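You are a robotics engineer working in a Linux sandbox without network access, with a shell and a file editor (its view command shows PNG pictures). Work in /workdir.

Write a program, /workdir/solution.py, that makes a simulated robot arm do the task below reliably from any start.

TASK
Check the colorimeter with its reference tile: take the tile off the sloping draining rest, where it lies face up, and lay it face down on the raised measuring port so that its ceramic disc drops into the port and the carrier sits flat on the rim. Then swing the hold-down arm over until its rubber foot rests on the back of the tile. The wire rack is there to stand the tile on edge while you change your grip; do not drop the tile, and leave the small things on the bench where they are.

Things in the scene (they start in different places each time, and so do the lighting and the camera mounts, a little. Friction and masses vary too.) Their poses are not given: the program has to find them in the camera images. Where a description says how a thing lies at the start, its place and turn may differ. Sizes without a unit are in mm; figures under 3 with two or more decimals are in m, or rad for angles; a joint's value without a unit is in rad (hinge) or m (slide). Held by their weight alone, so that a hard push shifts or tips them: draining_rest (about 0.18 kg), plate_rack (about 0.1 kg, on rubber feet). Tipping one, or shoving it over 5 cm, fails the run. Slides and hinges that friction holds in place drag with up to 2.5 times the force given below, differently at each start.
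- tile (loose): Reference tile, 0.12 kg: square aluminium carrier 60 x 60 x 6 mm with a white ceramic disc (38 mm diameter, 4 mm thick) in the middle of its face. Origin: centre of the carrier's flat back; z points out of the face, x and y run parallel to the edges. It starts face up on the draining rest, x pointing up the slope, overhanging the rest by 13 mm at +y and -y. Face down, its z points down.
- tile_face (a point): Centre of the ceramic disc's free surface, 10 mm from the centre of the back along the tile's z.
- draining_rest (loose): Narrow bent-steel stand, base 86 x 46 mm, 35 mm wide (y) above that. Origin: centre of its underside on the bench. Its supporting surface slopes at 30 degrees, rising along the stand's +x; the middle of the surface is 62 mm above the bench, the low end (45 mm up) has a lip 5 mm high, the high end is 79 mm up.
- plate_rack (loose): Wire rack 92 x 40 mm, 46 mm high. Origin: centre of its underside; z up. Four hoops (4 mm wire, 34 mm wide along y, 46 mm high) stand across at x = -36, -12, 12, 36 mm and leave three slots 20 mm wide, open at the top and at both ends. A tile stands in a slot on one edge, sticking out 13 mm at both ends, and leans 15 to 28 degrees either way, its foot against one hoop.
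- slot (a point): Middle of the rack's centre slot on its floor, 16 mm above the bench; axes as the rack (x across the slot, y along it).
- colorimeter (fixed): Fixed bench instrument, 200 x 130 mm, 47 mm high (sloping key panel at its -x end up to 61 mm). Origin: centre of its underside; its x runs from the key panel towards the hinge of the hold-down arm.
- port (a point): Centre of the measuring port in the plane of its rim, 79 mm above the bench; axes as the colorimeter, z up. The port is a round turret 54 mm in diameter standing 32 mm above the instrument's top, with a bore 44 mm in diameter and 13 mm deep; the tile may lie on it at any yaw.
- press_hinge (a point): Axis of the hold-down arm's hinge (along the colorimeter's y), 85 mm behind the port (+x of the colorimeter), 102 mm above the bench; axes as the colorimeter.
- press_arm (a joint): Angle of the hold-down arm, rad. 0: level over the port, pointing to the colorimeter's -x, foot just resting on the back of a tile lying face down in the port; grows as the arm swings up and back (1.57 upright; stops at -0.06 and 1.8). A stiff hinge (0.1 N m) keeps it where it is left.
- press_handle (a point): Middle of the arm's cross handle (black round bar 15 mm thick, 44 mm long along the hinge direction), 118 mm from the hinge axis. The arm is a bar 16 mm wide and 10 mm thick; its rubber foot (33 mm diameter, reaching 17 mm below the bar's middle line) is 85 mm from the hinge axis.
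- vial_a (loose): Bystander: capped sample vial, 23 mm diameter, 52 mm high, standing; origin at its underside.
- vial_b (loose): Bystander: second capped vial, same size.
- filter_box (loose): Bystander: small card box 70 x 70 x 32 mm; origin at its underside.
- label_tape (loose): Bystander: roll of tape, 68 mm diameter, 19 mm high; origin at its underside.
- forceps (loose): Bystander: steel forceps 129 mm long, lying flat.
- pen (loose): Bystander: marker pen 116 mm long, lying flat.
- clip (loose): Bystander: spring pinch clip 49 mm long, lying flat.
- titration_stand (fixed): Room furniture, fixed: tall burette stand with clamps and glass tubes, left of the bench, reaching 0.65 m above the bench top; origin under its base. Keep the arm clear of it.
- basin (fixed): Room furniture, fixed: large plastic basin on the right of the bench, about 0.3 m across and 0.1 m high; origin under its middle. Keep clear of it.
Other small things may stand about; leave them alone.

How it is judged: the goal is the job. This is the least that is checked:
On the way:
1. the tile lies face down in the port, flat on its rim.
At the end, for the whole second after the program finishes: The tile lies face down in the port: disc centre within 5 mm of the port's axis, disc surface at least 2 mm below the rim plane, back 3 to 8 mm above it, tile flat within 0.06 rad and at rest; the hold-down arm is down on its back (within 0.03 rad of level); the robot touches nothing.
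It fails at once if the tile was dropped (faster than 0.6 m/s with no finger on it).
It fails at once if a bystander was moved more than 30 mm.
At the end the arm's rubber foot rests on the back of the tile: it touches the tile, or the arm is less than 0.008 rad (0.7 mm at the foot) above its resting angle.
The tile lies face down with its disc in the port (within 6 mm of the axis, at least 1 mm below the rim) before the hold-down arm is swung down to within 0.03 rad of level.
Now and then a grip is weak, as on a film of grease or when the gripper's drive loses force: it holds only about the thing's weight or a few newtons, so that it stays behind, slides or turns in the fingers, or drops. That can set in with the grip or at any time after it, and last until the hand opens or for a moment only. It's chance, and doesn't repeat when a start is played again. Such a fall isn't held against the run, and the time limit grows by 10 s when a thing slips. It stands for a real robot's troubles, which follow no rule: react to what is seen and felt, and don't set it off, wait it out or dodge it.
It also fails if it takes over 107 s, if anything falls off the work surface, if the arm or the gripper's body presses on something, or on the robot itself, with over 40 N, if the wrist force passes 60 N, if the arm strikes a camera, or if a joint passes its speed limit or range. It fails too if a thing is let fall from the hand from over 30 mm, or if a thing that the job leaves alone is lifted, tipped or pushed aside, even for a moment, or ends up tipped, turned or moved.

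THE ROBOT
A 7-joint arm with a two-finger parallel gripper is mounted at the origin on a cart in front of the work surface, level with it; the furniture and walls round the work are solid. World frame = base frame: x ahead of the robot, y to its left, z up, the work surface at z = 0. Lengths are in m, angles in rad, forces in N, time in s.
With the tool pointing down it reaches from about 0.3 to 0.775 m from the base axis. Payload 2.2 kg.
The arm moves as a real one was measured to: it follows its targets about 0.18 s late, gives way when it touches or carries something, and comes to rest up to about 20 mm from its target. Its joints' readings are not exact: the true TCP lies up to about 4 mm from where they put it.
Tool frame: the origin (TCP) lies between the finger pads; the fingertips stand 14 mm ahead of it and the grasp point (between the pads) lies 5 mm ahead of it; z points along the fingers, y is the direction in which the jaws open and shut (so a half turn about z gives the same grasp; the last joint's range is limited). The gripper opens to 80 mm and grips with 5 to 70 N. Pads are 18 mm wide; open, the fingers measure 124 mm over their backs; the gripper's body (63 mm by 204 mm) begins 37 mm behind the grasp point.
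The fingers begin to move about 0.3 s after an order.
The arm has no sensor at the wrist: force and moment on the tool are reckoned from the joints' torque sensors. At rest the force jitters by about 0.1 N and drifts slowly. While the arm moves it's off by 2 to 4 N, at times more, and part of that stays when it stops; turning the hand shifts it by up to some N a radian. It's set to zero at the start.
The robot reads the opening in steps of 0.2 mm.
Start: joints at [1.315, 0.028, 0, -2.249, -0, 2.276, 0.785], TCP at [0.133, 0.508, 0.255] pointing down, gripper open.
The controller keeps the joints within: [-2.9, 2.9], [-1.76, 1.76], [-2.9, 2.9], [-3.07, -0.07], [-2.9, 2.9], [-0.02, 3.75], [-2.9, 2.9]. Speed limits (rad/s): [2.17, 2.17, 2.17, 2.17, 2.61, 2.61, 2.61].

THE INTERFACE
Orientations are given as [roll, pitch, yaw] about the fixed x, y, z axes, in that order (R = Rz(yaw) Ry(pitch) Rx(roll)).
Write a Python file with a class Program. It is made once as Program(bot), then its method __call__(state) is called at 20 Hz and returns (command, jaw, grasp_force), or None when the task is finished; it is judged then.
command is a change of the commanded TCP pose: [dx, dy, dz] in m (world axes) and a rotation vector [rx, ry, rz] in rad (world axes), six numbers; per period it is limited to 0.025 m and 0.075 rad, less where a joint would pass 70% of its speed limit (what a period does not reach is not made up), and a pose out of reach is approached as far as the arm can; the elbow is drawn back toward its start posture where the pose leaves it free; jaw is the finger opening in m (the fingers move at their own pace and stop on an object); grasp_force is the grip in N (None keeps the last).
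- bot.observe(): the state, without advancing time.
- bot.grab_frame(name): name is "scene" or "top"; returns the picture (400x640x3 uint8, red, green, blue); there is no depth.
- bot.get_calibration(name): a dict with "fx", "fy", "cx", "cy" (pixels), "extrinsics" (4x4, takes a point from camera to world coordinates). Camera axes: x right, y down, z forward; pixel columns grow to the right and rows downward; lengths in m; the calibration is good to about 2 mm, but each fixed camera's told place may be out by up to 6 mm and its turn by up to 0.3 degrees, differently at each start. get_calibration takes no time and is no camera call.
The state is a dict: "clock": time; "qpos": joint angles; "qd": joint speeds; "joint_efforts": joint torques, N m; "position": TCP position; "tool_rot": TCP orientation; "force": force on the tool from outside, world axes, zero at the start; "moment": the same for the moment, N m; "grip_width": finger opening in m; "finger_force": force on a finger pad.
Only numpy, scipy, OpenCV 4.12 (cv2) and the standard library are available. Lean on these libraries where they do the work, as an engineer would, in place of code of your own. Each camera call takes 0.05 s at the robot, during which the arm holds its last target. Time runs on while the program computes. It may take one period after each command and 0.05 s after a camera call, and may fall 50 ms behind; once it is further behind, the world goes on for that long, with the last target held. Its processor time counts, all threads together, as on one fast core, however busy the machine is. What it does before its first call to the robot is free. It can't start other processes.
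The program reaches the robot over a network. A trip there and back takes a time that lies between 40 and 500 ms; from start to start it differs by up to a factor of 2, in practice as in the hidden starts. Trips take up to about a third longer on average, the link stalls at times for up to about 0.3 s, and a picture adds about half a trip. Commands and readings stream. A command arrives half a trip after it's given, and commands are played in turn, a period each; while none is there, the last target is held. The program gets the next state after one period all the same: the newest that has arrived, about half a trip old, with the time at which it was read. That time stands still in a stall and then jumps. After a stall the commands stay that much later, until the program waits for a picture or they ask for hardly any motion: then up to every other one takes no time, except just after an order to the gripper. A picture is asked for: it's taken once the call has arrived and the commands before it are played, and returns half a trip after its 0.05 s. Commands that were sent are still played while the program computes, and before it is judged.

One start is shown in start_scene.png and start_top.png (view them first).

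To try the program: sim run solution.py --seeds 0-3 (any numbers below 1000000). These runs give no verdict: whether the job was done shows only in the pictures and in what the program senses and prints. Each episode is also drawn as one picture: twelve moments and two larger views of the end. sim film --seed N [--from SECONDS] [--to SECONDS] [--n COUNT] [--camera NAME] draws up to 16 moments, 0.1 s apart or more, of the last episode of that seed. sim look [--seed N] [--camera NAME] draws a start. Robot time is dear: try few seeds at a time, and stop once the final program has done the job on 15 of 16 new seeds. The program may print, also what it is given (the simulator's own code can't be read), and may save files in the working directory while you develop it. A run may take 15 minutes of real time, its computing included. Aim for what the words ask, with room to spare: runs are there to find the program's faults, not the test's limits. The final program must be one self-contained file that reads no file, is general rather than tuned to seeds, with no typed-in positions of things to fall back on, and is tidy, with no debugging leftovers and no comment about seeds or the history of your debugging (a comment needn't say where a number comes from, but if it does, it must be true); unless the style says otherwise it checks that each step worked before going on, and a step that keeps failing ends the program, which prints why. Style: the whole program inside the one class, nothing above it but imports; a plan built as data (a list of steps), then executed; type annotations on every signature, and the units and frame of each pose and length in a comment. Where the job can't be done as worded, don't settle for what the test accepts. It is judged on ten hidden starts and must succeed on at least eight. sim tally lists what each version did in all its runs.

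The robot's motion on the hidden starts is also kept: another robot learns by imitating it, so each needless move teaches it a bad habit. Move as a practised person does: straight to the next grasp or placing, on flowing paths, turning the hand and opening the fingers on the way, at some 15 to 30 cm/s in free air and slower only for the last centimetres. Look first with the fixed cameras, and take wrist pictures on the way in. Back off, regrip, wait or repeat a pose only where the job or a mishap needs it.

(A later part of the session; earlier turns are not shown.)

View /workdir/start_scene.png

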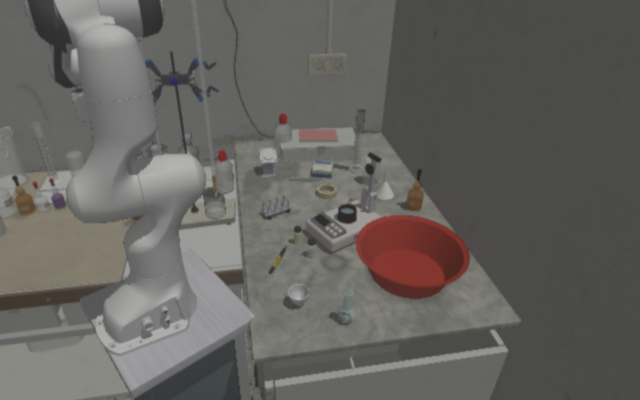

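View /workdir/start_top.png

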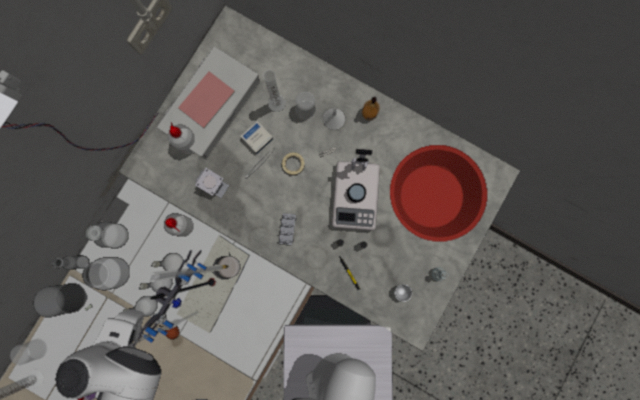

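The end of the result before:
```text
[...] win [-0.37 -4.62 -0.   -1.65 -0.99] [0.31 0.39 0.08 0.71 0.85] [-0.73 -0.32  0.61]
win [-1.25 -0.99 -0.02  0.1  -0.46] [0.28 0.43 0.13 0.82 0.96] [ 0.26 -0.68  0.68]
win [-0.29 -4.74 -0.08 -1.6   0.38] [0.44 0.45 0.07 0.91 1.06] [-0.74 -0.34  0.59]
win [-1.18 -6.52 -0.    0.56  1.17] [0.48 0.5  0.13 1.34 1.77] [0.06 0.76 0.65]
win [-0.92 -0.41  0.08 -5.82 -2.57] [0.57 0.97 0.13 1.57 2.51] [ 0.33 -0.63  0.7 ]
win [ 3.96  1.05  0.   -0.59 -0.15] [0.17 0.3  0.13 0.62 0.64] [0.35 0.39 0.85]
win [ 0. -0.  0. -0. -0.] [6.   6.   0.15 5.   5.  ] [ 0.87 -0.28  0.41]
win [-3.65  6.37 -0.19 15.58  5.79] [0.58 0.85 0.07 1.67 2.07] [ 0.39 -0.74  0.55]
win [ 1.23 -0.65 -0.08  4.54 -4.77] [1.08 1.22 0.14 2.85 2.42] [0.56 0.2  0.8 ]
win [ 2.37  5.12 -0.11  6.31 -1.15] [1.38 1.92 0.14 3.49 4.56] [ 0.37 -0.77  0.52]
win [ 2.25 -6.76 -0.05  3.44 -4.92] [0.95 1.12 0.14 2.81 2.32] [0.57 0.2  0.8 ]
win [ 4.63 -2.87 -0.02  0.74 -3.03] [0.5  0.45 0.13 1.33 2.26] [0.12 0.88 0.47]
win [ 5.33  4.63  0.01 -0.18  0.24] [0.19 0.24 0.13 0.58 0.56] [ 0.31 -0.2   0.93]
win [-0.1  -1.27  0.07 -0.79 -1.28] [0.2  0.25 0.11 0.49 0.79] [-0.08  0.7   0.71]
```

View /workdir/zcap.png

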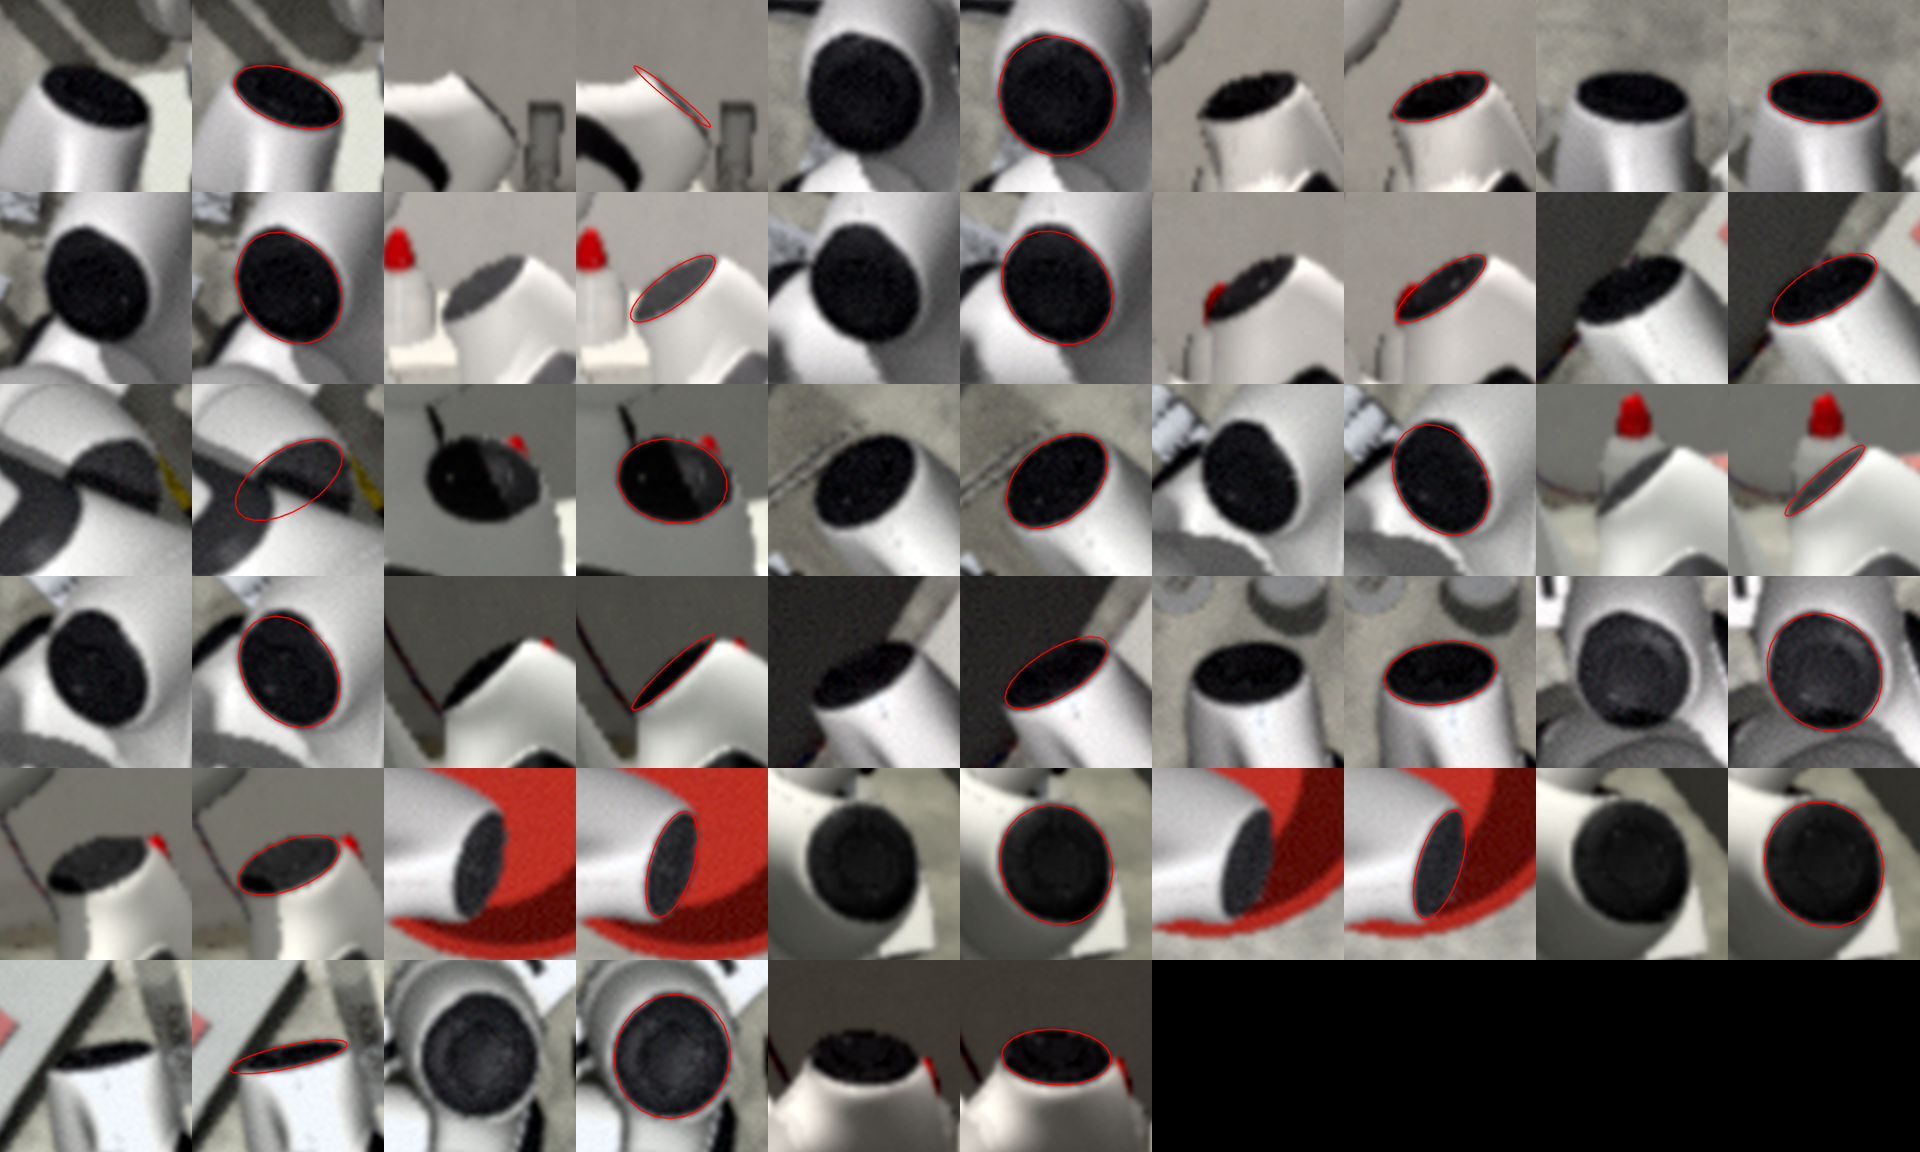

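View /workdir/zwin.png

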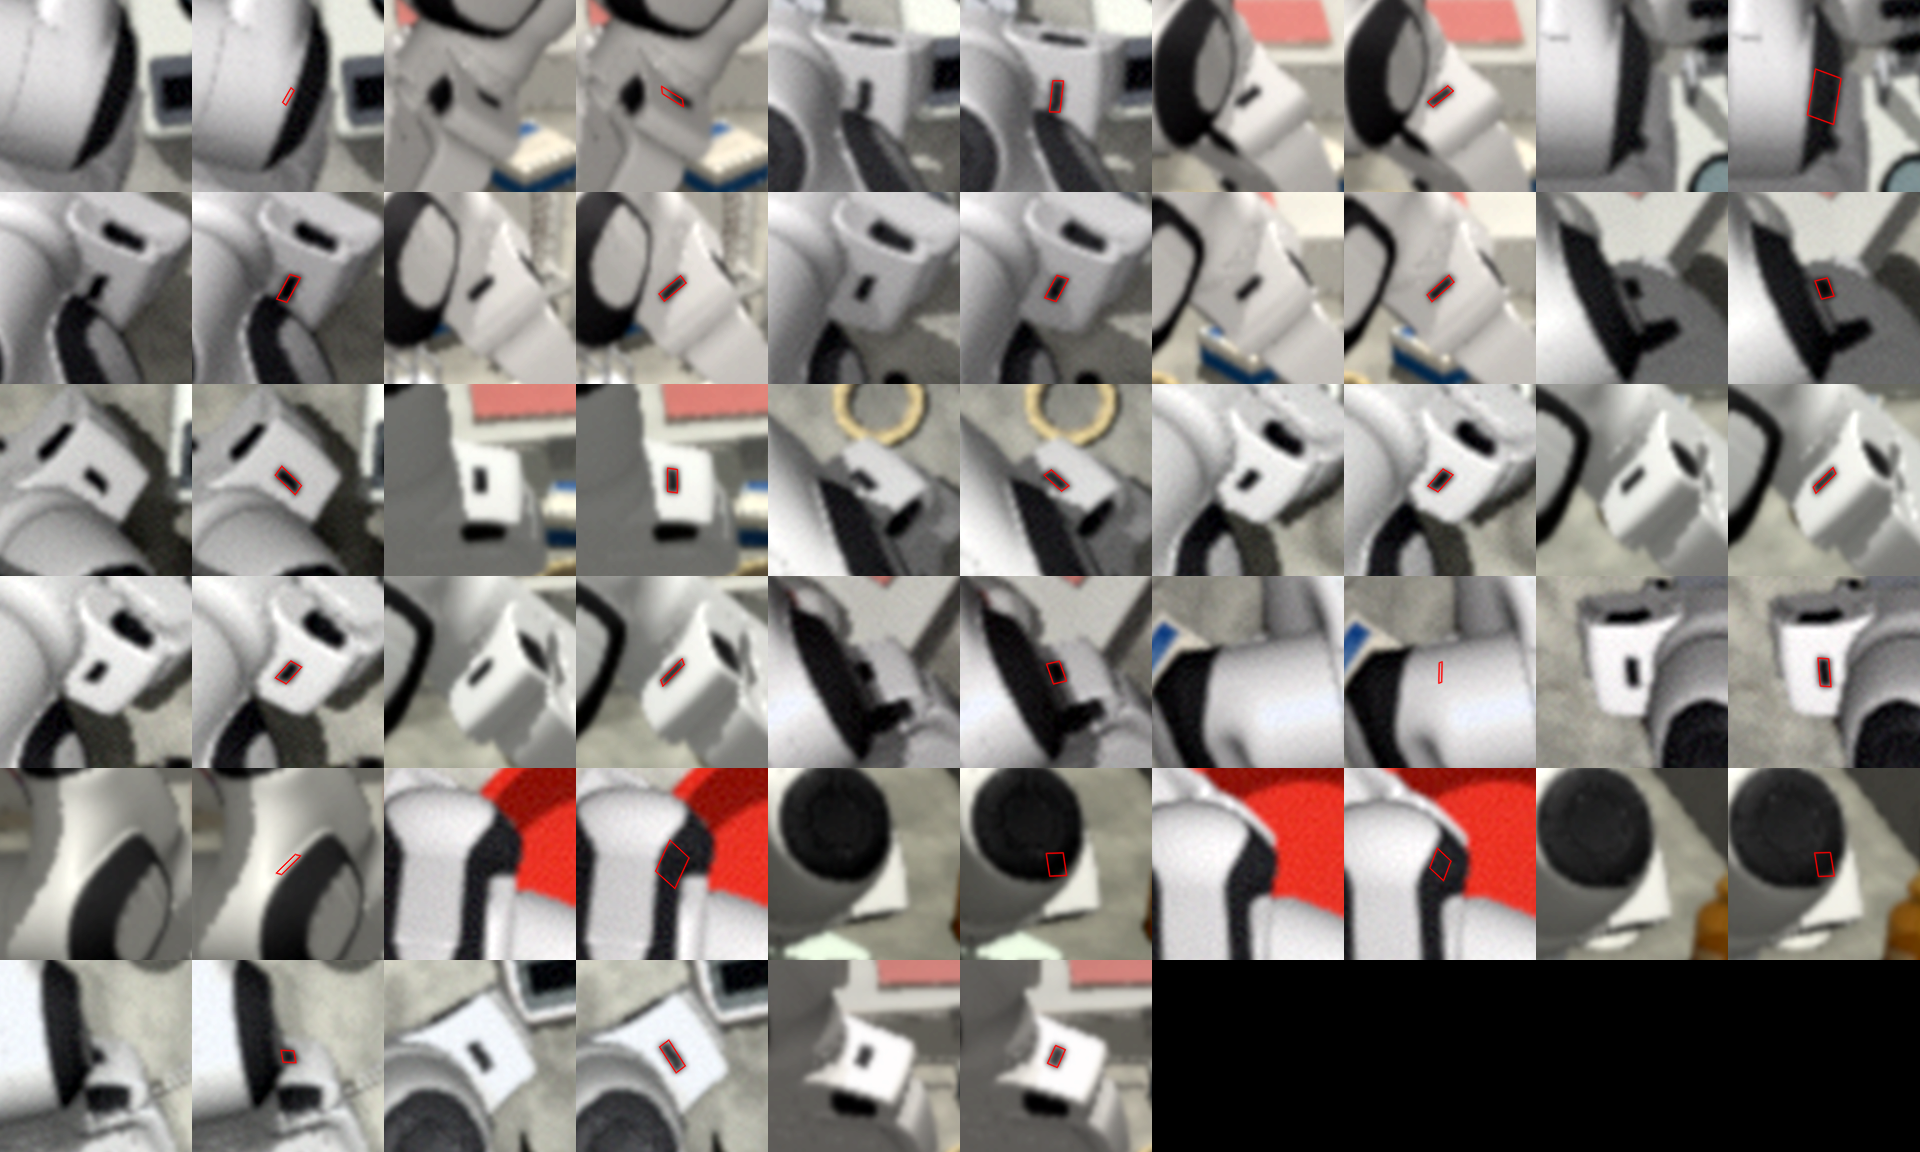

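```bash
cd /workdir; python3 - <<'E'
import sys; sys.path.insert(0,'/workdir')
from ed import *
edit('''        hidden: np.ndarray  # pixels covered by the arm or the gripper's body
        hand: np.ndarray  # frame of the hand by the joints' readings
''','''        depth: np.ndarray  # m from the camera to the arm or the gripper's body, pixel by pixel
        links: np.ndarray  # frames of the links and the hand by the joints' readings

    class Mark(NamedTuple):
        """A black spot whose place in a picture tells where its owner is."""
        items: list  # (shape, frame) of the spot and its surroundings, the farthest first
        index: int  # of the item that bears the spot, at its origin
        probes: np.ndarray  # m, in that item's axes: where to compare it with the picture
        radius: float  # pixels round each probe
        error: float  # m by which it may be out for reasons not modelled
''',
"        self.bias_spread = np.array([0.005, 0.005, 0.003])  # m\n","        self.bias_doubt = np.diag([0.0045, 0.0045, 0.002]) ** 2  # its covariance, m^2\n        self.draws = np.random.default_rng(0).standard_normal((40000, 6))\n",
"from scipy.optimize","from scipy.linalg import block_diag\nfrom scipy.optimize",
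'''        shown = ~view.hidden[top:top + height, left:left + width, None]''','''        shown = self._shown(view, items[0][1], window)[..., None]''',
'''        dark = np.array([name.startswith("black") for shape, _ in items for name, _ in shape.names])
        labels = self._draw(view.camera, items, window, np.outer(np.arange(len(dark)) + 1, np.ones(4)))
        rows, columns = np.indices(labels.shape[:2]) // self.SUBPIXELS
        cover = np.bincount(((rows * width + columns) * (len(dark) + 1) + labels[..., 0]).ravel(),
                            minlength=height * width * (len(dark) + 1)).reshape(height, width, -1)
        cover = cv2.GaussianBlur(cover / self.SUBPIXELS ** 2, (5, 5), self.BLUR)
''','''        dark = np.array([name.startswith("black") for shape, _ in items for name, _ in shape.names])
        cover = self._cover(view.camera, items, window)
''',"~view.hidden[top:top + height, left:left + width]","self._shown(view, items[0][1], window)",
'''    def _render(self''','''    def _cover(self, camera: dict, items: list, window: tuple) -> np.ndarray:
        """Share of each pixel that the background (first) and each patch of the items has."""
        count, (width, height) = 1 + sum(len(shape.names) for shape, _ in items), window[2:]
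        labels = self._draw(camera, items, window, np.outer(np.arange(1, count), np.ones(4)))[..., 0]
        rows, columns = np.indices(labels.shape) // self.SUBPIXELS
        cover = np.bincount(((rows * width + columns) * count + labels).ravel(),
                            minlength=height * width * count).reshape(height, width, count)
        return cv2.GaussianBlur(cover / self.SUBPIXELS ** 2, (5, 5), self.BLUR)

    @staticmethod
    def _depth(camera: dict, points: np.ndarray) -> np.ndarray:
        """Distance (m) of points (m, world) in front of a camera."""
        return (points - camera["extrinsics"][:3, 3]) @ camera["extrinsics"][:3, 2]

    def _shown(self, view: View, frame: np.ndarray, window: tuple) -> np.ndarray:
        """The pixels of a window in which the robot does not hide a thing at a frame."""
        left, top, width, height = window
        return view.depth[top:top + height, left:left + width] > self._depth(view.camera, frame[:3, 3]) - 0.02

    def _render(self''',
'''(guess[:3, 3] - scene["extrinsics"][:3, 3]) @ scene["extrinsics"][:3, 2]''','self._depth(scene, guess[:3, 3])',
'''"port": port, "lever": lever, "finger": finger}''','''"lever": lever, "finger": finger, "screw": solid("black", (4.2, 4.2, 0), (0, 0, 0), 8),
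                 "wrist cap": solid("black", (70, 66.3, 0), (0, 0, 0), 24),
                 "wrist window": solid("black", (7.4, 19.5, 0), (0, 0, 0))}''',
'''        rods = [(2, (0, 0, -.22), (0, 0, -.07), .058, 4), (3, (0, 0, -.055), (0, 0, .055), .057, 4),
                (4, (0, 0, -.33), (0, 0, -.215), .056, 5), (4, (0, .05, -.2), (0, .09, -.03), .03, 8),
                (4, (0, 0, 0), (0, .085, 0), .048, 4), (5, (.03, 0, 0), (.088, 0, 0), .048, 2),
                (6, (0, 0, -.04), (0, 0, .08), .045, 4), (6, (.04, .04, .08), (.04, .04, .08), .03, 1)]''',
'''        rods = [(2, (0, 0, -.22), (0, 0, -.07), .058, 4), (3, (0, 0, -.055), (0, 0, .055), .057, 4),
                (4, (0, 0, -.33), (0, .003, -.222), .055, 5), (4, (0, .05, -.2), (0, .09, -.03), .03, 8),
                (4, (0, -.005, 0), (0, .085, 0), .048, 4), (5, (.04, 0, -.005), (.08, 0, -.005), .046, 2),
                (6, (0, 0, -.035), (0, 0, .085), .043, 5), (6, (.042, .042, .09), (.042, .042, .09), .028, 1)]''')
method('_view','''
    def _view(self, camera: dict, image: np.ndarray, joints: np.ndarray) -> View:
        links = self._frames(joints)
        depth = np.full(image.shape[:2], np.inf, np.float32)
        # Corners of the gripper's body in the hand's axes, m.
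        body = np.array([[sx * 0.0195, sy * y, z, 1] for sx in (-1, 1) for sy in (-1, 1)
                         for y, z in ((0.102, -0.037), (0.095, -0.11))])
        outline = self._project(camera, (body @ links[7].T)[:, :3] + self.bias)
        cv2.fillConvexPoly(depth, cv2.convexHull(np.int32(16 * outline)),
                           float(self._depth(camera, links[7, :3, 3]) - 0.07), shift=4)
        middles, radii = self._placed_balls(links)
        for distance, pixel, radius in sorted(zip(self._depth(camera, middles).tolist(),
                                                  np.int32(16 * self._project(camera, middles + self.bias)).tolist(),
                                                  radii), reverse=True):
            if radius > 0.02:
                disc = np.full_like(depth, np.inf)
                cv2.circle(disc, pixel, round(16 * radius * camera["fx"] / distance), distance, -1, shift=4)
                depth = np.minimum(depth, disc)
        depth = cv2.erode(depth, cv2.getStructuringElement(cv2.MORPH_CROSS, (3, 3)))
        return self.View(camera, image, self._bands(image), depth, links)
''')
method('_hand_items','''
    def _hand_marks(self, view: View, bias: np.ndarray, hold: Optional[np.ndarray]) -> list:
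        """Marks on the wrist, the finger pads, and the screws of a tile held between them."""
        links = view.links.copy()
        links[:, :3, 3] += bias
        cap = links[5] @ self._upright([0.088, 0.072, 0], -0.2, roll=-np.pi / 2)
        window = links[6] @ self._upright([0.041, 0.041, 0.072], np.pi / 4, np.pi - 0.3)
        outline = np.array([[0.035 * np.cos(a), 0.033 * np.sin(a), 0] for a in np.arange(8) * np.pi / 4])
        half = self.state["grip_width"] / 2
        items = [(self.shapes["finger"], links[7] @ self._upright([0, side * half, 0], (1 - side) * np.pi / 2,
                                                                  roll=-np.pi / 2)) for side in (-1, 1)]
        if (view.camera["extrinsics"][:3, 3] - links[7, :3, 3]) @ links[7, :3, 1] < 0:
            items.reverse()
        if hold is not None:
            items[1:1] = self._tile_items(view, links[7] @ self._upright([hold[0], 0, hold[1]], pitch=hold[2]))
        middle, pad = np.zeros((1, 3)), np.array([[0, 0, 0.004]])
        return ([self.Mark([(self.shapes["wrist cap"], cap)], 0, outline, 4.5, 0.0015),
                 self.Mark([(self.shapes["wrist window"], window)], 0, middle, 5, 0.0009),
                 self.Mark(items, 0, pad, 6, 0.0008), self.Mark(items, len(items) - 1, pad, 6, 0.0008)]
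                + [self.Mark(items, index, middle, 3.2, 0.0006) for index in range(2, len(items) - 1)])

    def _tile_items(self, view: View, frame: np.ndarray) -> list:
        """The tile at a frame, followed by the four screws on the side that the camera sees."""
        side = np.sign((view.camera["extrinsics"][:3, 3] - frame[:3, 3]) @ frame[:3, 2])
        return [(self.shapes["tile"], frame)] + [
            (self.shapes["screw"], frame @ self._upright([x, y, 0.003 * side], roll=(1 - side) * np.pi / 2))
            for x in (-0.0243, 0.0243) for y in (-0.0243, 0.0243)]
''')
method('_locate_hand','''
    def _locate_hand(self, views: list) -> None:
        """Updates the bias of the hand's reading, and the hold, from pictures."""
        hold = self.stage.hold
        # The bias changes a little with the arm's posture.
        doubt = block_diag(self.bias_doubt + 0.0014 ** 2 * np.eye(3), np.diag([0.0015, 0.0015, 0.04]) ** 2)
        x, doubt, _ = self._infer(views, lambda x, view: self._hand_marks(
            view, self.bias + x[:3], None if hold is None else hold + x[3:]), doubt)
        self.bias, self.bias_doubt = self.bias + x[:3], doubt[:3, :3]
        if hold is not None:
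            self.stage = self.stage._replace(hold=hold + x[3:])

    def _infer(self, views: list, marks: Callable, doubt: np.ndarray) -> tuple:
        """Parameters, expected round zero with a covariance, that put marks(parameters, view) right.

        Also returns their covariance, and the logarithm of the odds that the marks are there at all.
        """
        count = len(doubt)
        draws = self.draws[:, :count] @ np.linalg.cholesky(doubt).T
        odds = np.zeros(len(draws))
        for view in views:
            pixels = self._project(view.camera, np.array([
                [mark.items[mark.index][1][:3, 3] for mark in marks(x, view)]
                for x in np.vstack([np.zeros(count), 1e-4 * np.eye(count)])]))
            for mark, rates in zip(marks(np.zeros(count), view), (pixels[1:] - pixels[0]).swapaxes(0, 1)):
                chart = self._mark_odds(view, mark)
                if chart is not None:
                    cells = np.float32((draws @ rates / 1e-4 + self.SEARCH) / self.FINE).reshape(200, -1, 2)
                    odds += cv2.remap(chart, cells, None, cv2.INTER_LINEAR, borderValue=float(chart.min())).ravel()
        weights = np.exp(odds - odds.max())
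        return (np.average(draws, 0, weights), np.cov(draws.T, aweights=weights, bias=True) + 1e-7 * np.eye(count),
                float(odds.max() + np.log(weights.mean())))

    def _mark_odds(self, view: View, mark: Mark) -> Optional[np.ndarray]:
        """Logarithm of the odds that a mark is there, for each small shift; None if it cannot show."""
        shape, frame = mark.items[mark.index]
        facing = self._unit(view.camera["extrinsics"][:3, 3] - frame[:3, 3]) @ frame[:3, 2]
        if len(shape.normals) == 1 and facing < 0.25:
            return None
        window = self._window(view.camera, [(shape, frame)], 6)
        cover, shown = self._cover(view.camera, mark.items, window), self._shown(view, frame, window)
        patch = 1 + sum(len(other.names) for other, _ in mark.items[:mark.index])
        grid = np.dstack(np.meshgrid(*(np.arange(size) for size in window[2:]))) + window[:2]
        steps = np.arange(-self.SEARCH, self.SEARCH + 0.01, self.FINE)
        shifts = np.dstack(np.meshgrid(steps, steps)).reshape(-1, 1, 2)
        grey = cv2.cvtColor(view.image, cv2.COLOR_RGB2GRAY).astype(np.float32)
        odds = np.zeros(len(shifts))
        for probe in self._project(view.camera, mark.probes @ frame[:3, :3].T + frame[:3, 3]):
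            used = shown & (np.linalg.norm(grid - probe, axis=2) < mark.radius)
            if used.sum() < 1.2 * mark.radius ** 2 or cover[used][:, patch].sum() < 0.7:
                continue
            # What the other patches explain is taken out; the rest should be dark at the spot.
            others = np.delete(cover[used], patch, 1)
            others = np.c_[np.ones(used.sum()), others[:, 1:][:, others[:, 1:].sum(0) > 2]]
            rid = np.eye(len(others)) - others @ np.linalg.solve(
                others.T @ others + np.diag(np.r_[0, np.full(others.shape[1] - 1, 0.3)]), others.T)
            spot = self._unit(rid @ cover[used][:, patch])
            seen = cv2.remap(grey, np.float32(grid[used] + shifts), None, cv2.INTER_CUBIC) @ rid
            share = np.minimum(seen @ spot, 0) ** 2 / ((seen ** 2).sum(1) + 4 * len(spot))
            odds -= 5 / len(mark.probes) ** 0.7 * np.log(1 - 0.97 * share)
        if not odds.any():
            return None
        blur = mark.error * view.camera["fx"] / self._depth(view.camera, frame[:3, 3]) / self.FINE
        odds = cv2.GaussianBlur(np.exp(odds).reshape(len(steps), -1), (0, 0), blur)
        return np.float32(np.log(0.2 + odds / 15))
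''')
edit("    CELL = 0.003  # m, of the map of the bench\n","    CELL = 0.003  # m, of the map of the bench\n    SEARCH, FINE = 5.1, 0.3  # pixels: how far from its expected place, and how finely, a mark is sought\n")
edit("spread=s.bias_spread.copy()","spread=s.bias_doubt.copy()","views=[tuple(x) for x in v]","views=[(x.camera, x.image, x.links) for x in v]",fn='/workdir/devtail.py')
E
cat > rv.py <<'E'
from common import *; import solution,sys; from t1 import crop,st as stretch
Pr=solution.Program
np.set_printoptions(precision=2,suppress=True,linewidth=220)
def loadrun(s):
    D=pickle.load(open('/workdir/data/run%s.pkl'%s,'rb'));P=Pr(None)
    for k,v in D['world'].items(): setattr(P,k,v)
    return D,P
def qof(P,links):
    q=[];prev=np.eye(4)
    for k in range(7):
        T=np.linalg.inv(prev)@links[k];q.append(np.arctan2(-T[0,1],T[0,0]));prev=links[k]
    return np.array(q)
def setup(P,L,keep=False):
    P.state=L['state'];P.stage=Pr.Stage(*L['stage'][:4])
    if not keep: P.bias=L['bias'].copy();P.bias_doubt=L['spread'].copy() if L['spread'].ndim==2 else np.diag(L['spread'])**2
    return [P._view(v[0],v[1],qof(P,v[2]) if len(v)==3 else L['state']['qpos']) for v in L['views']]
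def overlay(P,v,items,k=8,h=25,c=None):
    c=proj(v.camera,v.links[7,:3,3]+P.bias) if c is None else c
    im=stretch(crop(v.image,c,h,k));o=im.copy()
    hid=crop((v.depth<P._depth(v.camera,items[0][1][:3,3])-.02).astype(np.uint8)*255,c,h,k)>128;o[hid]=o[hid]*.7+[0,0,50]
    for sh,T in items:
        eye=(v.camera['extrinsics'][:3,3]-T[:3,3])@T[:3,:3]
        uv=(proj(v.camera,sh.corners@T[:3,:3].T+T[:3,3])-c+h)*k
        for f in np.flatnonzero(((eye-sh.corners[sh.cuts[:-1]])*sh.normals).sum(1)>0):
            m=sh.names[sh.patches[f]][0]
            if m!='finger':cv2.polylines(o,[np.int32(uv[sh.cuts[f]:sh.cuts[f+1]]*16)],True,(255,0,0) if m=='black' else (0,255,0),1,cv2.LINE_AA,4)
    return np.hstack([im,o])
def peaks(P,v,bias,hold):
    o=[]
    for m in P._hand_marks(v,bias,hold):
        c=P._mark_odds(v,m)
        if c is None: o.append(None);continue
        w=np.exp(c-c.max());g=np.dstack(np.meshgrid(*[np.arange(len(c))*P.FINE-P.SEARCH]*2));pk=g.reshape(-1,2)[c.argmax()];w*=np.linalg.norm(g-pk,axis=2)<1.5
        T=m.items[m.index][1];mu=(g*w[...,None]).sum((0,1))/w.sum();d=(g-mu).reshape(-1,2);C=(d.T*w.ravel())@d/w.sum();sc=P._depth(v.camera,T[:3,3])/v.camera['fx']*1e3
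        o.append((mu*sc,c.max(),C*sc**2,T))
    return o
if __name__=='__main__':
    D,P=loadrun(sys.argv[1]);rows=[]
    for L in D['looks']:
        if 'bias2' not in L: continue
        vs=setup(P,L);P.bias=L['bias2']
        rows.append(np.hstack([overlay(P,v,P._hand_marks(v,L['bias2'],L['hold2'])[2].items) for v in vs]))
    cv2.imwrite('z.png',np.vstack(rows[:6])[...,::-1])
    T=D['ticks'];t=np.array([a[0]['clock'] for a in T]);g=lambda k:np.array([a[0][k] for a in T])
    Q=g('qpos');H=P._frames(Q)[:,7,:3,3]+np.array([a[4] for a in T]);A=np.array([a[1] for a in T]);lag=int(round((D['world']['trip']+.2)/.05))
    Ad=np.vstack([A[:1].repeat(lag,0),A[:-lag]]);J=np.array([a[2] for a in T]);Jd=np.vstack([J[:1].repeat(lag,0),J[:-lag]])
    plot([('err',t,np.clip((H-Ad[:,:3])*1e3,-15,15)),('z',t,np.clip(np.c_[H[:,2],A[:,2]],0,.16)),('q',t,Q),('F',t,g('force')),('w,ff',t,np.c_[g('grip_width')*1e3,g('finger_force')])],'z1.png',W=1800,H=200)
E
cat > t20.py <<'E'
from rv import *; import time
for s in eval(sys.argv[1]):
    D,P=loadrun(s)
    for L in D['looks']:
        if 'bias2' not in L: continue
        vs=setup(P,L,True);t=time.time();P._locate_hand(vs);t=time.time()-t;h=P.stage.hold
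        print(s,L['tag'],'bias',P.bias*1e3,'sd',np.sqrt(np.diag(P.bias_doubt))*1e3,'hold',None if h is None else (h-L['stage'][3])*[1e3,1e3,57],'%.2f'%t)
        for v in setup(P,L,True): print('      ',' '.join('%16s'%('-' if p is None else '%.1f,%.1f(%.0f)'%(*p[0],p[1])) for p in peaks(P,v,P.bias,h)))
E
export OMP_NUM_THREADS=1 OPENBLAS_NUM_THREADS=1; python3 t20.py 11,0,19,16
```

```text
11 _take bias [-7.76 -2.04  2.61] sd [1.42 1.58 1.4 ] hold None 0.11
            0.9,1.4(15)                -                -                -
                      -       3.2,1.1(7)     -2.9,-1.5(6)     -0.9,-0.9(2)
11 _stand bias [-7.25 -2.79  2.49] sd [0.97 0.91 1.23] hold [-0.14  0.2  -0.04] 0.19
          -0.5,-0.5(18)      0.5,-0.1(3)                -                -                -                -                -                -
           -0.2,1.5(19)      0.7,-1.7(3)                -                -                -                -       0.7,3.0(1)   -10.2,-7.7(-0)
11 _take bias [-7.96 -1.16  3.02] sd [1.26 1.28 1.75] hold None 0.11
            0.9,0.5(19)                -                -     -3.1,-1.2(2)
                      -                -     -4.6,-2.0(2)    -0.8,-4.7(-0)
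11 _lay bias [-10.17  -2.61   3.53] sd [0.7  0.6  1.07] hold [-0.46  0.8  -1.11] 0.21
          -0.2,-2.3(17)      0.5,-0.9(3)                -                -                -                -       0.6,1.6(1)     -0.0,-1.7(2)
            1.0,1.6(16)     -0.4,-1.6(7)                -                -                -                -     -8.9,-4.9(2)       0.0,1.3(3)
11 _lay bias [-10.1   -2.26   2.94] sd [0.65 0.6  0.98] hold None 0.17
          -0.0,-3.2(17)      0.0,-0.4(8)      -0.9,1.5(9)      0.8,-0.3(6)
           -1.0,2.9(18)     -0.1,-1.1(8)                -                -
0 _take bias [3.66 4.08 0.1 ] sd [1.14 1.02 1.61] hold None 0.13
           5.6,-3.4(15)      0.5,-3.1(4)      -1.3,1.8(2)      -1.0,0.6(4)
                      -                -     -5.1,-2.1(8)      -0.6,2.1(5)
0 _stand bias [ 4.48  1.96 -1.64] sd [1.27 1.61 1.24] hold [-1.1   0.68 -0.68] 0.18
             9.8,3.4(4)     11.3,3.9(10)                -                -                -                -                -                -
            0.8,0.1(17)     0.9,-1.3(10)      -0.6,1.2(5)      1.0,-0.0(8)                -                -      0.1,-0.1(5)      -0.8,0.0(5)
0 _take bias [ 2.56  1.56 -0.05] sd [1.01 1.04 1.26] hold None 0.10
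           5.0,-4.2(19)     0.7,-3.9(-0)                -      -0.9,0.6(5)
                      -                -     -3.5,-0.3(7)     -0.6,-0.6(5)
0 _lay bias [-1.04 -2.36 -1.32] sd [0.65 0.53 1.17] hold [-0.76 -0.28 -0.87] 0.16
          -1.6,-3.6(16)    -0.8,-0.6(10)      -0.2,0.9(9)       0.4,0.2(5)                -                -       1.1,0.3(7)      -1.0,0.0(1)
                      -     -0.3,-5.9(4)       0.9,1.0(8)     9.3,12.6(-1)                -                -     -0.3,-0.3(3)    -11.6,13.3(3)
0 _lay bias [-0.2  -1.38 -0.13] sd [0.71 0.66 1.24] hold None 0.12
          -1.2,-3.3(16)     -0.2,0.2(10)      -0.9,1.8(3)      -1.5,2.1(3)
                      -     -0.2,-4.7(2)      0.7,0.5(11)      1.5,-1.5(2)
19 _take bias [-5.    6.07  0.97] sd [2.04 2.07 1.99] hold None 0.11
           4.2,-3.5(12)     -1.7,-3.2(0)      -1.5,1.8(3)      5.1,7.9(-0)
                      -                -     -3.6,-0.8(6)     -0.1,4.2(-1)
19 _stand bias [-3.39  5.02  2.05] sd [1.03 1.09 1.96] hold [ 0.15 -0.81  0.23] 0.13
           4.2,-0.2(18)                -                -     -1.8,-0.6(7)                -                -                -                -
                      -                -      -0.0,2.1(1)     -1.1,0.7(-1)      1.9,13.8(1)     -5.7,14.2(1)     14.3,-8.5(0)     -0.4,-2.5(1)
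19 _take bias [-4.24  1.79  2.5 ] sd [0.84 0.84 1.52] hold None 0.12
          -0.1,-2.0(13)      0.9,1.0(11)                -                -
          -0.2,-0.2(16)                -                -                -
19 _lay bias [-2.22  2.73  0.79] sd [0.85 0.83 1.44] hold [ 0.22 -0.9   0.76] 0.17
           -1.7,2.9(10)                -     -1.5,-0.9(7)     -7.9,-1.6(1)                -                -      0.7,-1.0(3)      0.6,-0.7(1)
           -1.9,1.4(18)                -                -                -                -                -                -                -
19 _lay bias [-3.43  2.24  0.5 ] sd [1.01 1.01 1.42] hold None 0.13
            -0.2,2.1(9)                -      1.3,-0.7(2)      5.3,-0.1(1)
           -1.5,0.5(18)                -                -                -
16 _take bias [-2.34  2.77  1.48] sd [2.3  2.08 1.98] hold None 0.06
                      -     3.2,-3.2(-0)                -       0.8,1.9(2)
                      -                -     -0.8,-1.0(4)     -0.2,4.6(-1)
16 _stand bias [-1.32 -4.4   2.26] sd [0.62 0.76 0.79] hold [ 1.54  0.35 -0.37] 0.18
            0.1,0.6(14)     -0.0,0.2(10)                -                -                -                -                -                -
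           -0.6,1.8(12)     0.2,-0.2(10)       0.4,0.0(8)       1.0,1.0(4)                -                -      1.1,-0.2(1)      7.0,3.4(-0)
```

```bash
cd /workdir; cat > t21.py <<'E'
from rv import *; from scipy.optimize import least_squares; from multiprocessing import Pool
def job(s):
    D,P=loadrun(s);out=[]
    for L in D['looks']:
        if 'bias2' not in L or (s==0 and L['tag']=='_stand' and len(L['views'][0])>3): continue
        vs=setup(P,L,True);P._locate_hand(vs);h=P.stage.hold;obs=[]
        for ci,v in enumerate(setup(P,L,True)):
            for k,p in enumerate(peaks(P,v,P.bias,h)):
                if p is not None and p[1]>2.5 and np.abs(p[0]).max()<8: obs.append((k,ci,p,v.camera['extrinsics'],v.links[7]))
        out.append((s,L['tag'],P.bias.copy(),obs))
    return out
LK=sum(Pool(4).map(job,eval(sys.argv[1])),[]);runs=sorted({l[0] for l in LK});n=len(LK)
def res(x,full=False):
    g=x[:9].reshape(3,3)*[[1,1,1],[1,1,1],[0,1,1]];y=x[9:9+9*n].reshape(n,9);z=x[9+9*n:9+9*n+2*len(runs)].reshape(-1,2);r=[x[:9]/10];rows=[]
    for (s,tag,b,obs),p in zip(LK,y):
        r+=[(b*1e3+p[:3]-[*z[runs.index(s)],0])/[1.8,1.8,1.8],p[3:6]/4,p[6:]/1.5]
        for k,ci,(mu,sc,C,T),E,H in obs:
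            d=p[:3]+np.cross(p[3:6],T[:3,3]-H[:3,3]-b)+(T[:3,:3]@g[min(k,2)] if k<4 else H[:3,:3]@[p[6],0,p[7]])
            ray=T[:3,3]-E[:3,3];loc=ray@E[:3,:3];dl=d@E[:3,:3];e=mu-(dl[:2]-loc[:2]/loc[2]*dl[2]);rows.append((min(k,4),ci,*e))
            r.append(np.linalg.solve(np.linalg.cholesky(C*.6),e))
    return np.array(rows) if full else np.concatenate(r)
o=least_squares(res,np.zeros(9+9*n+2*len(runs)),loss='soft_l1');sd=np.sqrt(np.diag(np.linalg.pinv(o.jac.T@o.jac)))
print('geom cap/window/pad (item axes)\n',o.x[:9].reshape(3,3),sd[:9])
R=res(o.x,True)
for k in range(5):
    for c in(0,1): m=R[(R[:,0]==k)&(R[:,1]==c),2:];print(k,c,len(m),m.mean(0),m.std(0))
for l,p in zip(LK,o.x[9:9+9*n].reshape(n,9)): print(l[0],l[1],l[2]*1e3+p[:3],p[:3],p[3:6])
E
python3 t21.py 11,0,19,16
```

```bash
cd /workdir; cat > armfit2.py <<'E'
from rv import *; import armfit; from kin import fk,jac; from scipy.optimize import least_squares; from multiprocessing import Pool
def prep(s):
    D,P=loadrun(s);T=D['ticks'];t=np.array([a[0]['clock'] for a in T]);Q=np.array([a[0]['qpos'] for a in T]);F=np.array([a[0]['force'] for a in T]);tag=[a[5] for a in T]
    QD=np.array([a[0]['qd'] for a in T]);q=P.HOME.copy();qd=[]
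    for a in T: q=P._follow(q,a[3]);qd.append(q)
    return t,Q,QD,np.array(qd),D,P
for s in eval(sys.argv[1]):
    t,Q,QD,qd,D,P=prep(s);print('run',s)
    rows=[];lag=int(D['world']['trip']/.05)+1
    for k in range(30,len(t)):
        # first tick after each look and last ticks at rest
        if t[k]-t[k-1]>.6 or (k+1<len(t) and abs(D['ticks'][k][0]['grip_width']-D['ticks'][k+1][0]['grip_width'])>.001 and abs(D['ticks'][k][0]['grip_width']-D['ticks'][k-1][0]['grip_width'])<.001):
            j=k-1 if t[k]-t[k-1]>.6 else k-lag
            J=jac(fk(Q[k],.107));K=J.T*P.FLANGE_STIFFNESS@J+np.diag(P.JOINT_STIFFNESS);tau=K@(qd[j]-Q[k])-P.SAG*J[2]
            mv=np.array([next((np.sign(Q[k,i]-Q[m,i]) for m in range(k,0,-1) if abs(Q[k,i]-Q[m,i])>.002),0) for i in range(7)])
            print('%5.1f %-7s %s'%(t[k],D['ticks'][k][5],'look' if t[k]-t[k-1]>.6 else 'jaw '),' '.join('%s%5.2f'%('+' if a>0 else '-',b) for a,b in zip(mv,tau)),' v',QD[k])
E
python3 armfit2.py 11,0,19,16
```

```text
geom cap/window/pad (item axes)
 [[ 1.13 -1.33  0.77]
 [ 0.69 -2.63  3.38]
 [ 0.    0.82  0.49]] [ 0.74  0.68  0.71  0.52  0.66  0.74 10.    0.79  0.39]
0 0 15 [ 0.28 -0.5 ] [1.24 1.03]
0 1 7 [-0.89  0.21] [0.9  0.54]
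1 0 8 [ 0.43 -0.18] [0.44 0.59]
1 1 7 [ 0.27 -0.12] [0.48 1.04]
2 0 5 [-0.44  0.8 ] [0.28 0.62]
2 1 8 [-0.89 -0.43] [1.65 1.1 ]
3 0 6 [-0.93 -0.15] [1.2  1.02]
3 1 3 [0.31 0.31] [0.36 1.18]
4 0 2 [ 1.09 -0.33] [0.51 0.59]
4 1 2 [-0.2  -0.15] [0.19 0.08]
11 _take [-9.58 -1.02  1.12] [-1.82  1.02 -1.49] [2.2  0.15 0.22]
11 _stand [-8.31 -2.49 -0.15] [-1.06  0.3  -2.64] [-0.68  0.19  0.06]
11 _take [-8.89 -1.14  0.1 ] [-0.93  0.02 -2.92] [-0.72  0.19  0.47]
11 _lay [-9.23 -1.95  0.49] [ 0.94  0.65 -3.04] [-0.1  -0.34  0.13]
11 _lay [-9.53 -2.21 -0.62] [ 0.57  0.06 -3.56] [-2.71  0.15 -0.35]
0 _take [1.48 2.93 0.74] [-2.17 -1.15  0.65] [ 6.44  9.1  -2.75]
0 _take [0.84 1.33 0.42] [-1.49 -0.72  0.16] [ 5.59  5.65 -2.07]
0 _lay [-0.96 -2.87 -1.4 ] [ 0.39 -0.72 -0.55] [-4.04  6.79 -8.14]
0 _lay [-0.05 -1.25 -1.04] [ 0.21  0.15 -0.84] [-1.34  5.18 -3.11]
19 _take [-6.14  5.98  0.87] [-1.14 -0.09 -0.1 ] [ 3.55  4.32 -2.13]
19 _stand [-3.39  4.69 -0.28] [-0.01 -0.33 -2.34] [ 4.1  -1.41 -1.41]
19 _take [-2.88  1.8   0.87] [ 1.36  0.01 -1.63] [-0.78 -0.94 -1.45]
19 _lay [-1.78  4.39  0.24] [ 0.45  1.66 -0.55] [-1.1  -2.18 -3.07]
19 _lay [-4.15  3.91  0.98] [-0.72  1.67  0.48] [-0.4  -0.09 -0.3 ]
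16 _take [-3.63  0.99  1.91] [-1.29 -1.78  0.43] [0.25 0.05 0.09]
16 _stand [-1.85 -4.76  0.3 ] [-0.53 -0.36 -1.97] [-1.09 -3.4  -2.92]
```

```text
run 11
  6.3 _take   look --2.17 +-1.20 + 1.89 + 0.02 --1.16 + 0.26 + 0.48  v [ 0. -0.  0.  0. -0.  0.  0.]
  8.1 _take   jaw  --2.03 + 1.03 + 1.56 --1.06 --1.07 + 0.26 + 0.44  v [-0.06  0.    0.06  0.   -0.03  0.01  0.03]
 11.7 _stand  look +-1.10 +-0.63 --0.11 - 0.78 - 0.74 + 0.36 +-0.16  v [-0. -0. -0.  0.  0. -0. -0.]
 14.1 _stand  jaw  --1.48 --1.79 + 0.50 --0.37 + 1.38 +-0.01 --0.59  v [-0.02 -0.01  0.04  0.    0.1   0.   -0.1 ]
 17.9 _take   look --1.70 +-0.58 + 0.70 + 0.91 +-0.88 + 0.33 - 0.19  v [-0.  0.  0.  0.  0. -0. -0.]
 20.0 _take   jaw  --1.70 + 0.12 + 0.67 --0.85 --0.90 + 0.11 - 0.23  v [-0.01 -0.    0.01  0.   -0.01  0.   -0.  ]
 24.3 _lay    look --0.75 +-1.99 +-0.23 + 1.58 + 0.99 + 0.14 --0.46  v [ 0. -0. -0.  0. -0. -0. -0.]
 26.2 _lay    jaw  --1.65 --0.01 + 1.10 + 0.89 + 0.90 +-0.30 --0.52  v [-0.03 -0.02  0.04  0.    0.08  0.   -0.09]
 28.3 _swing  look +-0.75 --0.75 --0.30 --0.79 + 0.60 --0.78 --0.41  v [-0.  0.  0.  0. -0. -0. -0.]
 28.7 _swing  jaw  --8.77 --4.99 + 1.59 - 3.59 +-2.96 --3.08 --1.68  v [-0.15 -0.08  0.14  0.    0.   -0.05 -0.17]
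run 0
  6.9 _take   look + 3.02 +-1.38 + 3.50 - 1.05 --1.47 +-0.05 + 0.58  v [-0.  0.  0.  0. -0.  0. -0.]
  8.9 _take   jaw  - 0.49 --2.78 + 2.09 --0.06 --0.85 + 0.06 + 0.31  v [-0.   -0.    0.01 -0.   -0.01 -0.    0.  ]
 13.4 _stand  look +-2.32 +-0.64 --0.41 --0.73 --2.58 +-0.72 + 0.93  v [ 0.   -0.   -0.01  0.   -0.   -0.    0.  ]
 15.6 _stand  jaw  + 0.71 --0.17 --2.82 --1.30 --2.03 +-0.42 + 0.75  v [ 0.08 -0.06 -0.12 -0.01 -0.21  0.    0.22]
 19.2 _take   look +-0.94 +-0.91 - 1.08 + 0.32 - 0.09 +-0.02 +-0.24  v [ 0.  0. -0. -0. -0.  0. -0.]
 21.0 _take   jaw  +-0.08 + 0.84 --0.11 --1.09 + 0.47 +-0.07 --0.46  v [ 0.04  0.   -0.04  0.    0.02  0.   -0.01]
 25.3 _lay    look --1.60 +-1.10 + 0.80 + 0.75 + 0.01 + 0.47 + 0.23  v [-0.  0. -0.  0. -0. -0.  0.]
 27.1 _lay    jaw  --1.08 + 1.02 + 1.74 + 0.79 + 0.13 +-0.32 +-0.21  v [ 0.  0.  0.  0.  0. -0.  0.]
 29.2 _swing  look +-0.39 - 0.19 --0.34 --0.47 + 0.61 --1.10 --0.61  v [-0. -0. -0. -0.  0.  0.  0.]
 29.6 _swing  jaw  --8.11 --7.91 --4.56 - 4.92 --4.51 --2.74 --2.40  v [-0.12 -0.13  0.    0.02 -0.26 -0.1  -0.18]
 30.1 _swing  jaw  --14.39 --9.05 + 2.79 +22.36 - 0.28 --9.04 --5.32  v [-1.11 -0.86  0.75  0.51 -0.01 -1.34 -1.18]
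run 19
  7.3 _take   look + 1.82 +-1.26 + 2.95 - 1.05 --1.56 +-0.08 + 0.54  v [-0.  0.  0. -0.  0. -0.  0.]
  9.6 _take   jaw  --1.75 --1.00 + 0.82 --0.78 --1.00 + 0.06 + 0.19  v [-0.01  0.    0.01 -0.   -0.01 -0.    0.  ]
 15.2 _stand  look +-1.32 +-2.90 --1.54 + 1.82 + 1.18 --0.10 --0.65  v [ 0.  0.  0. -0.  0.  0. -0.]
 17.8 _stand  jaw  + 0.34 +-0.59 --1.40 + 1.54 + 0.87 --0.26 --0.48  v [ 0.02 -0.   -0.03  0.    0.02 -0.   -0.01]
 21.8 _take   look - 0.83 + 0.39 +-0.50 + 1.20 + 2.02 +-0.04 --0.81  v [-0.  0.  0.  0. -0.  0. -0.]
 24.0 _take   jaw  --1.44 +-0.23 + 0.59 + 1.23 + 1.32 + 0.34 --0.62  v [-0.02  0.    0.04 -0.    0.06 -0.   -0.06]
 28.7 _lay    look --1.25 +-2.64 + 0.46 + 1.89 --0.57 + 0.55 --0.11  v [-0. -0.  0.  0.  0.  0. -0.]
 30.7 _lay    jaw  --1.92 + 1.66 + 1.08 + 0.12 --0.95 + 0.71 - 0.37  v [-0.09  0.    0.09  0.   -0.02  0.04  0.  ]
 32.8 _swing  look --1.31 - 0.21 + 0.38 - 0.22 --1.19 --0.30 + 0.67  v [-0. -0.  0. -0.  0.  0.  0.]
 33.2 _swing  jaw  - 2.66 --2.86 + 3.63 + 7.55 --6.00 --1.70 +-0.18  v [-0.01 -0.    0.    0.07 -0.49 -0.14  0.16]
run 16
  7.0 _take   look --2.14 +-1.03 + 1.83 + 0.20 --1.45 + 0.22 + 0.51  v [-0.  0.  0.  0.  0.  0.  0.]
  9.3 _take   jaw  --1.93 --1.02 + 1.15 --0.87 --1.09 + 0.06 + 0.42  v [-0.02 -0.    0.02  0.   -0.02  0.    0.01]
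 13.2 _stand  look --1.81 + 0.36 + 1.39 - 0.92 +-0.01 +-0.08 --0.10  v [-0. -0.  0.  0.  0.  0. -0.]
```

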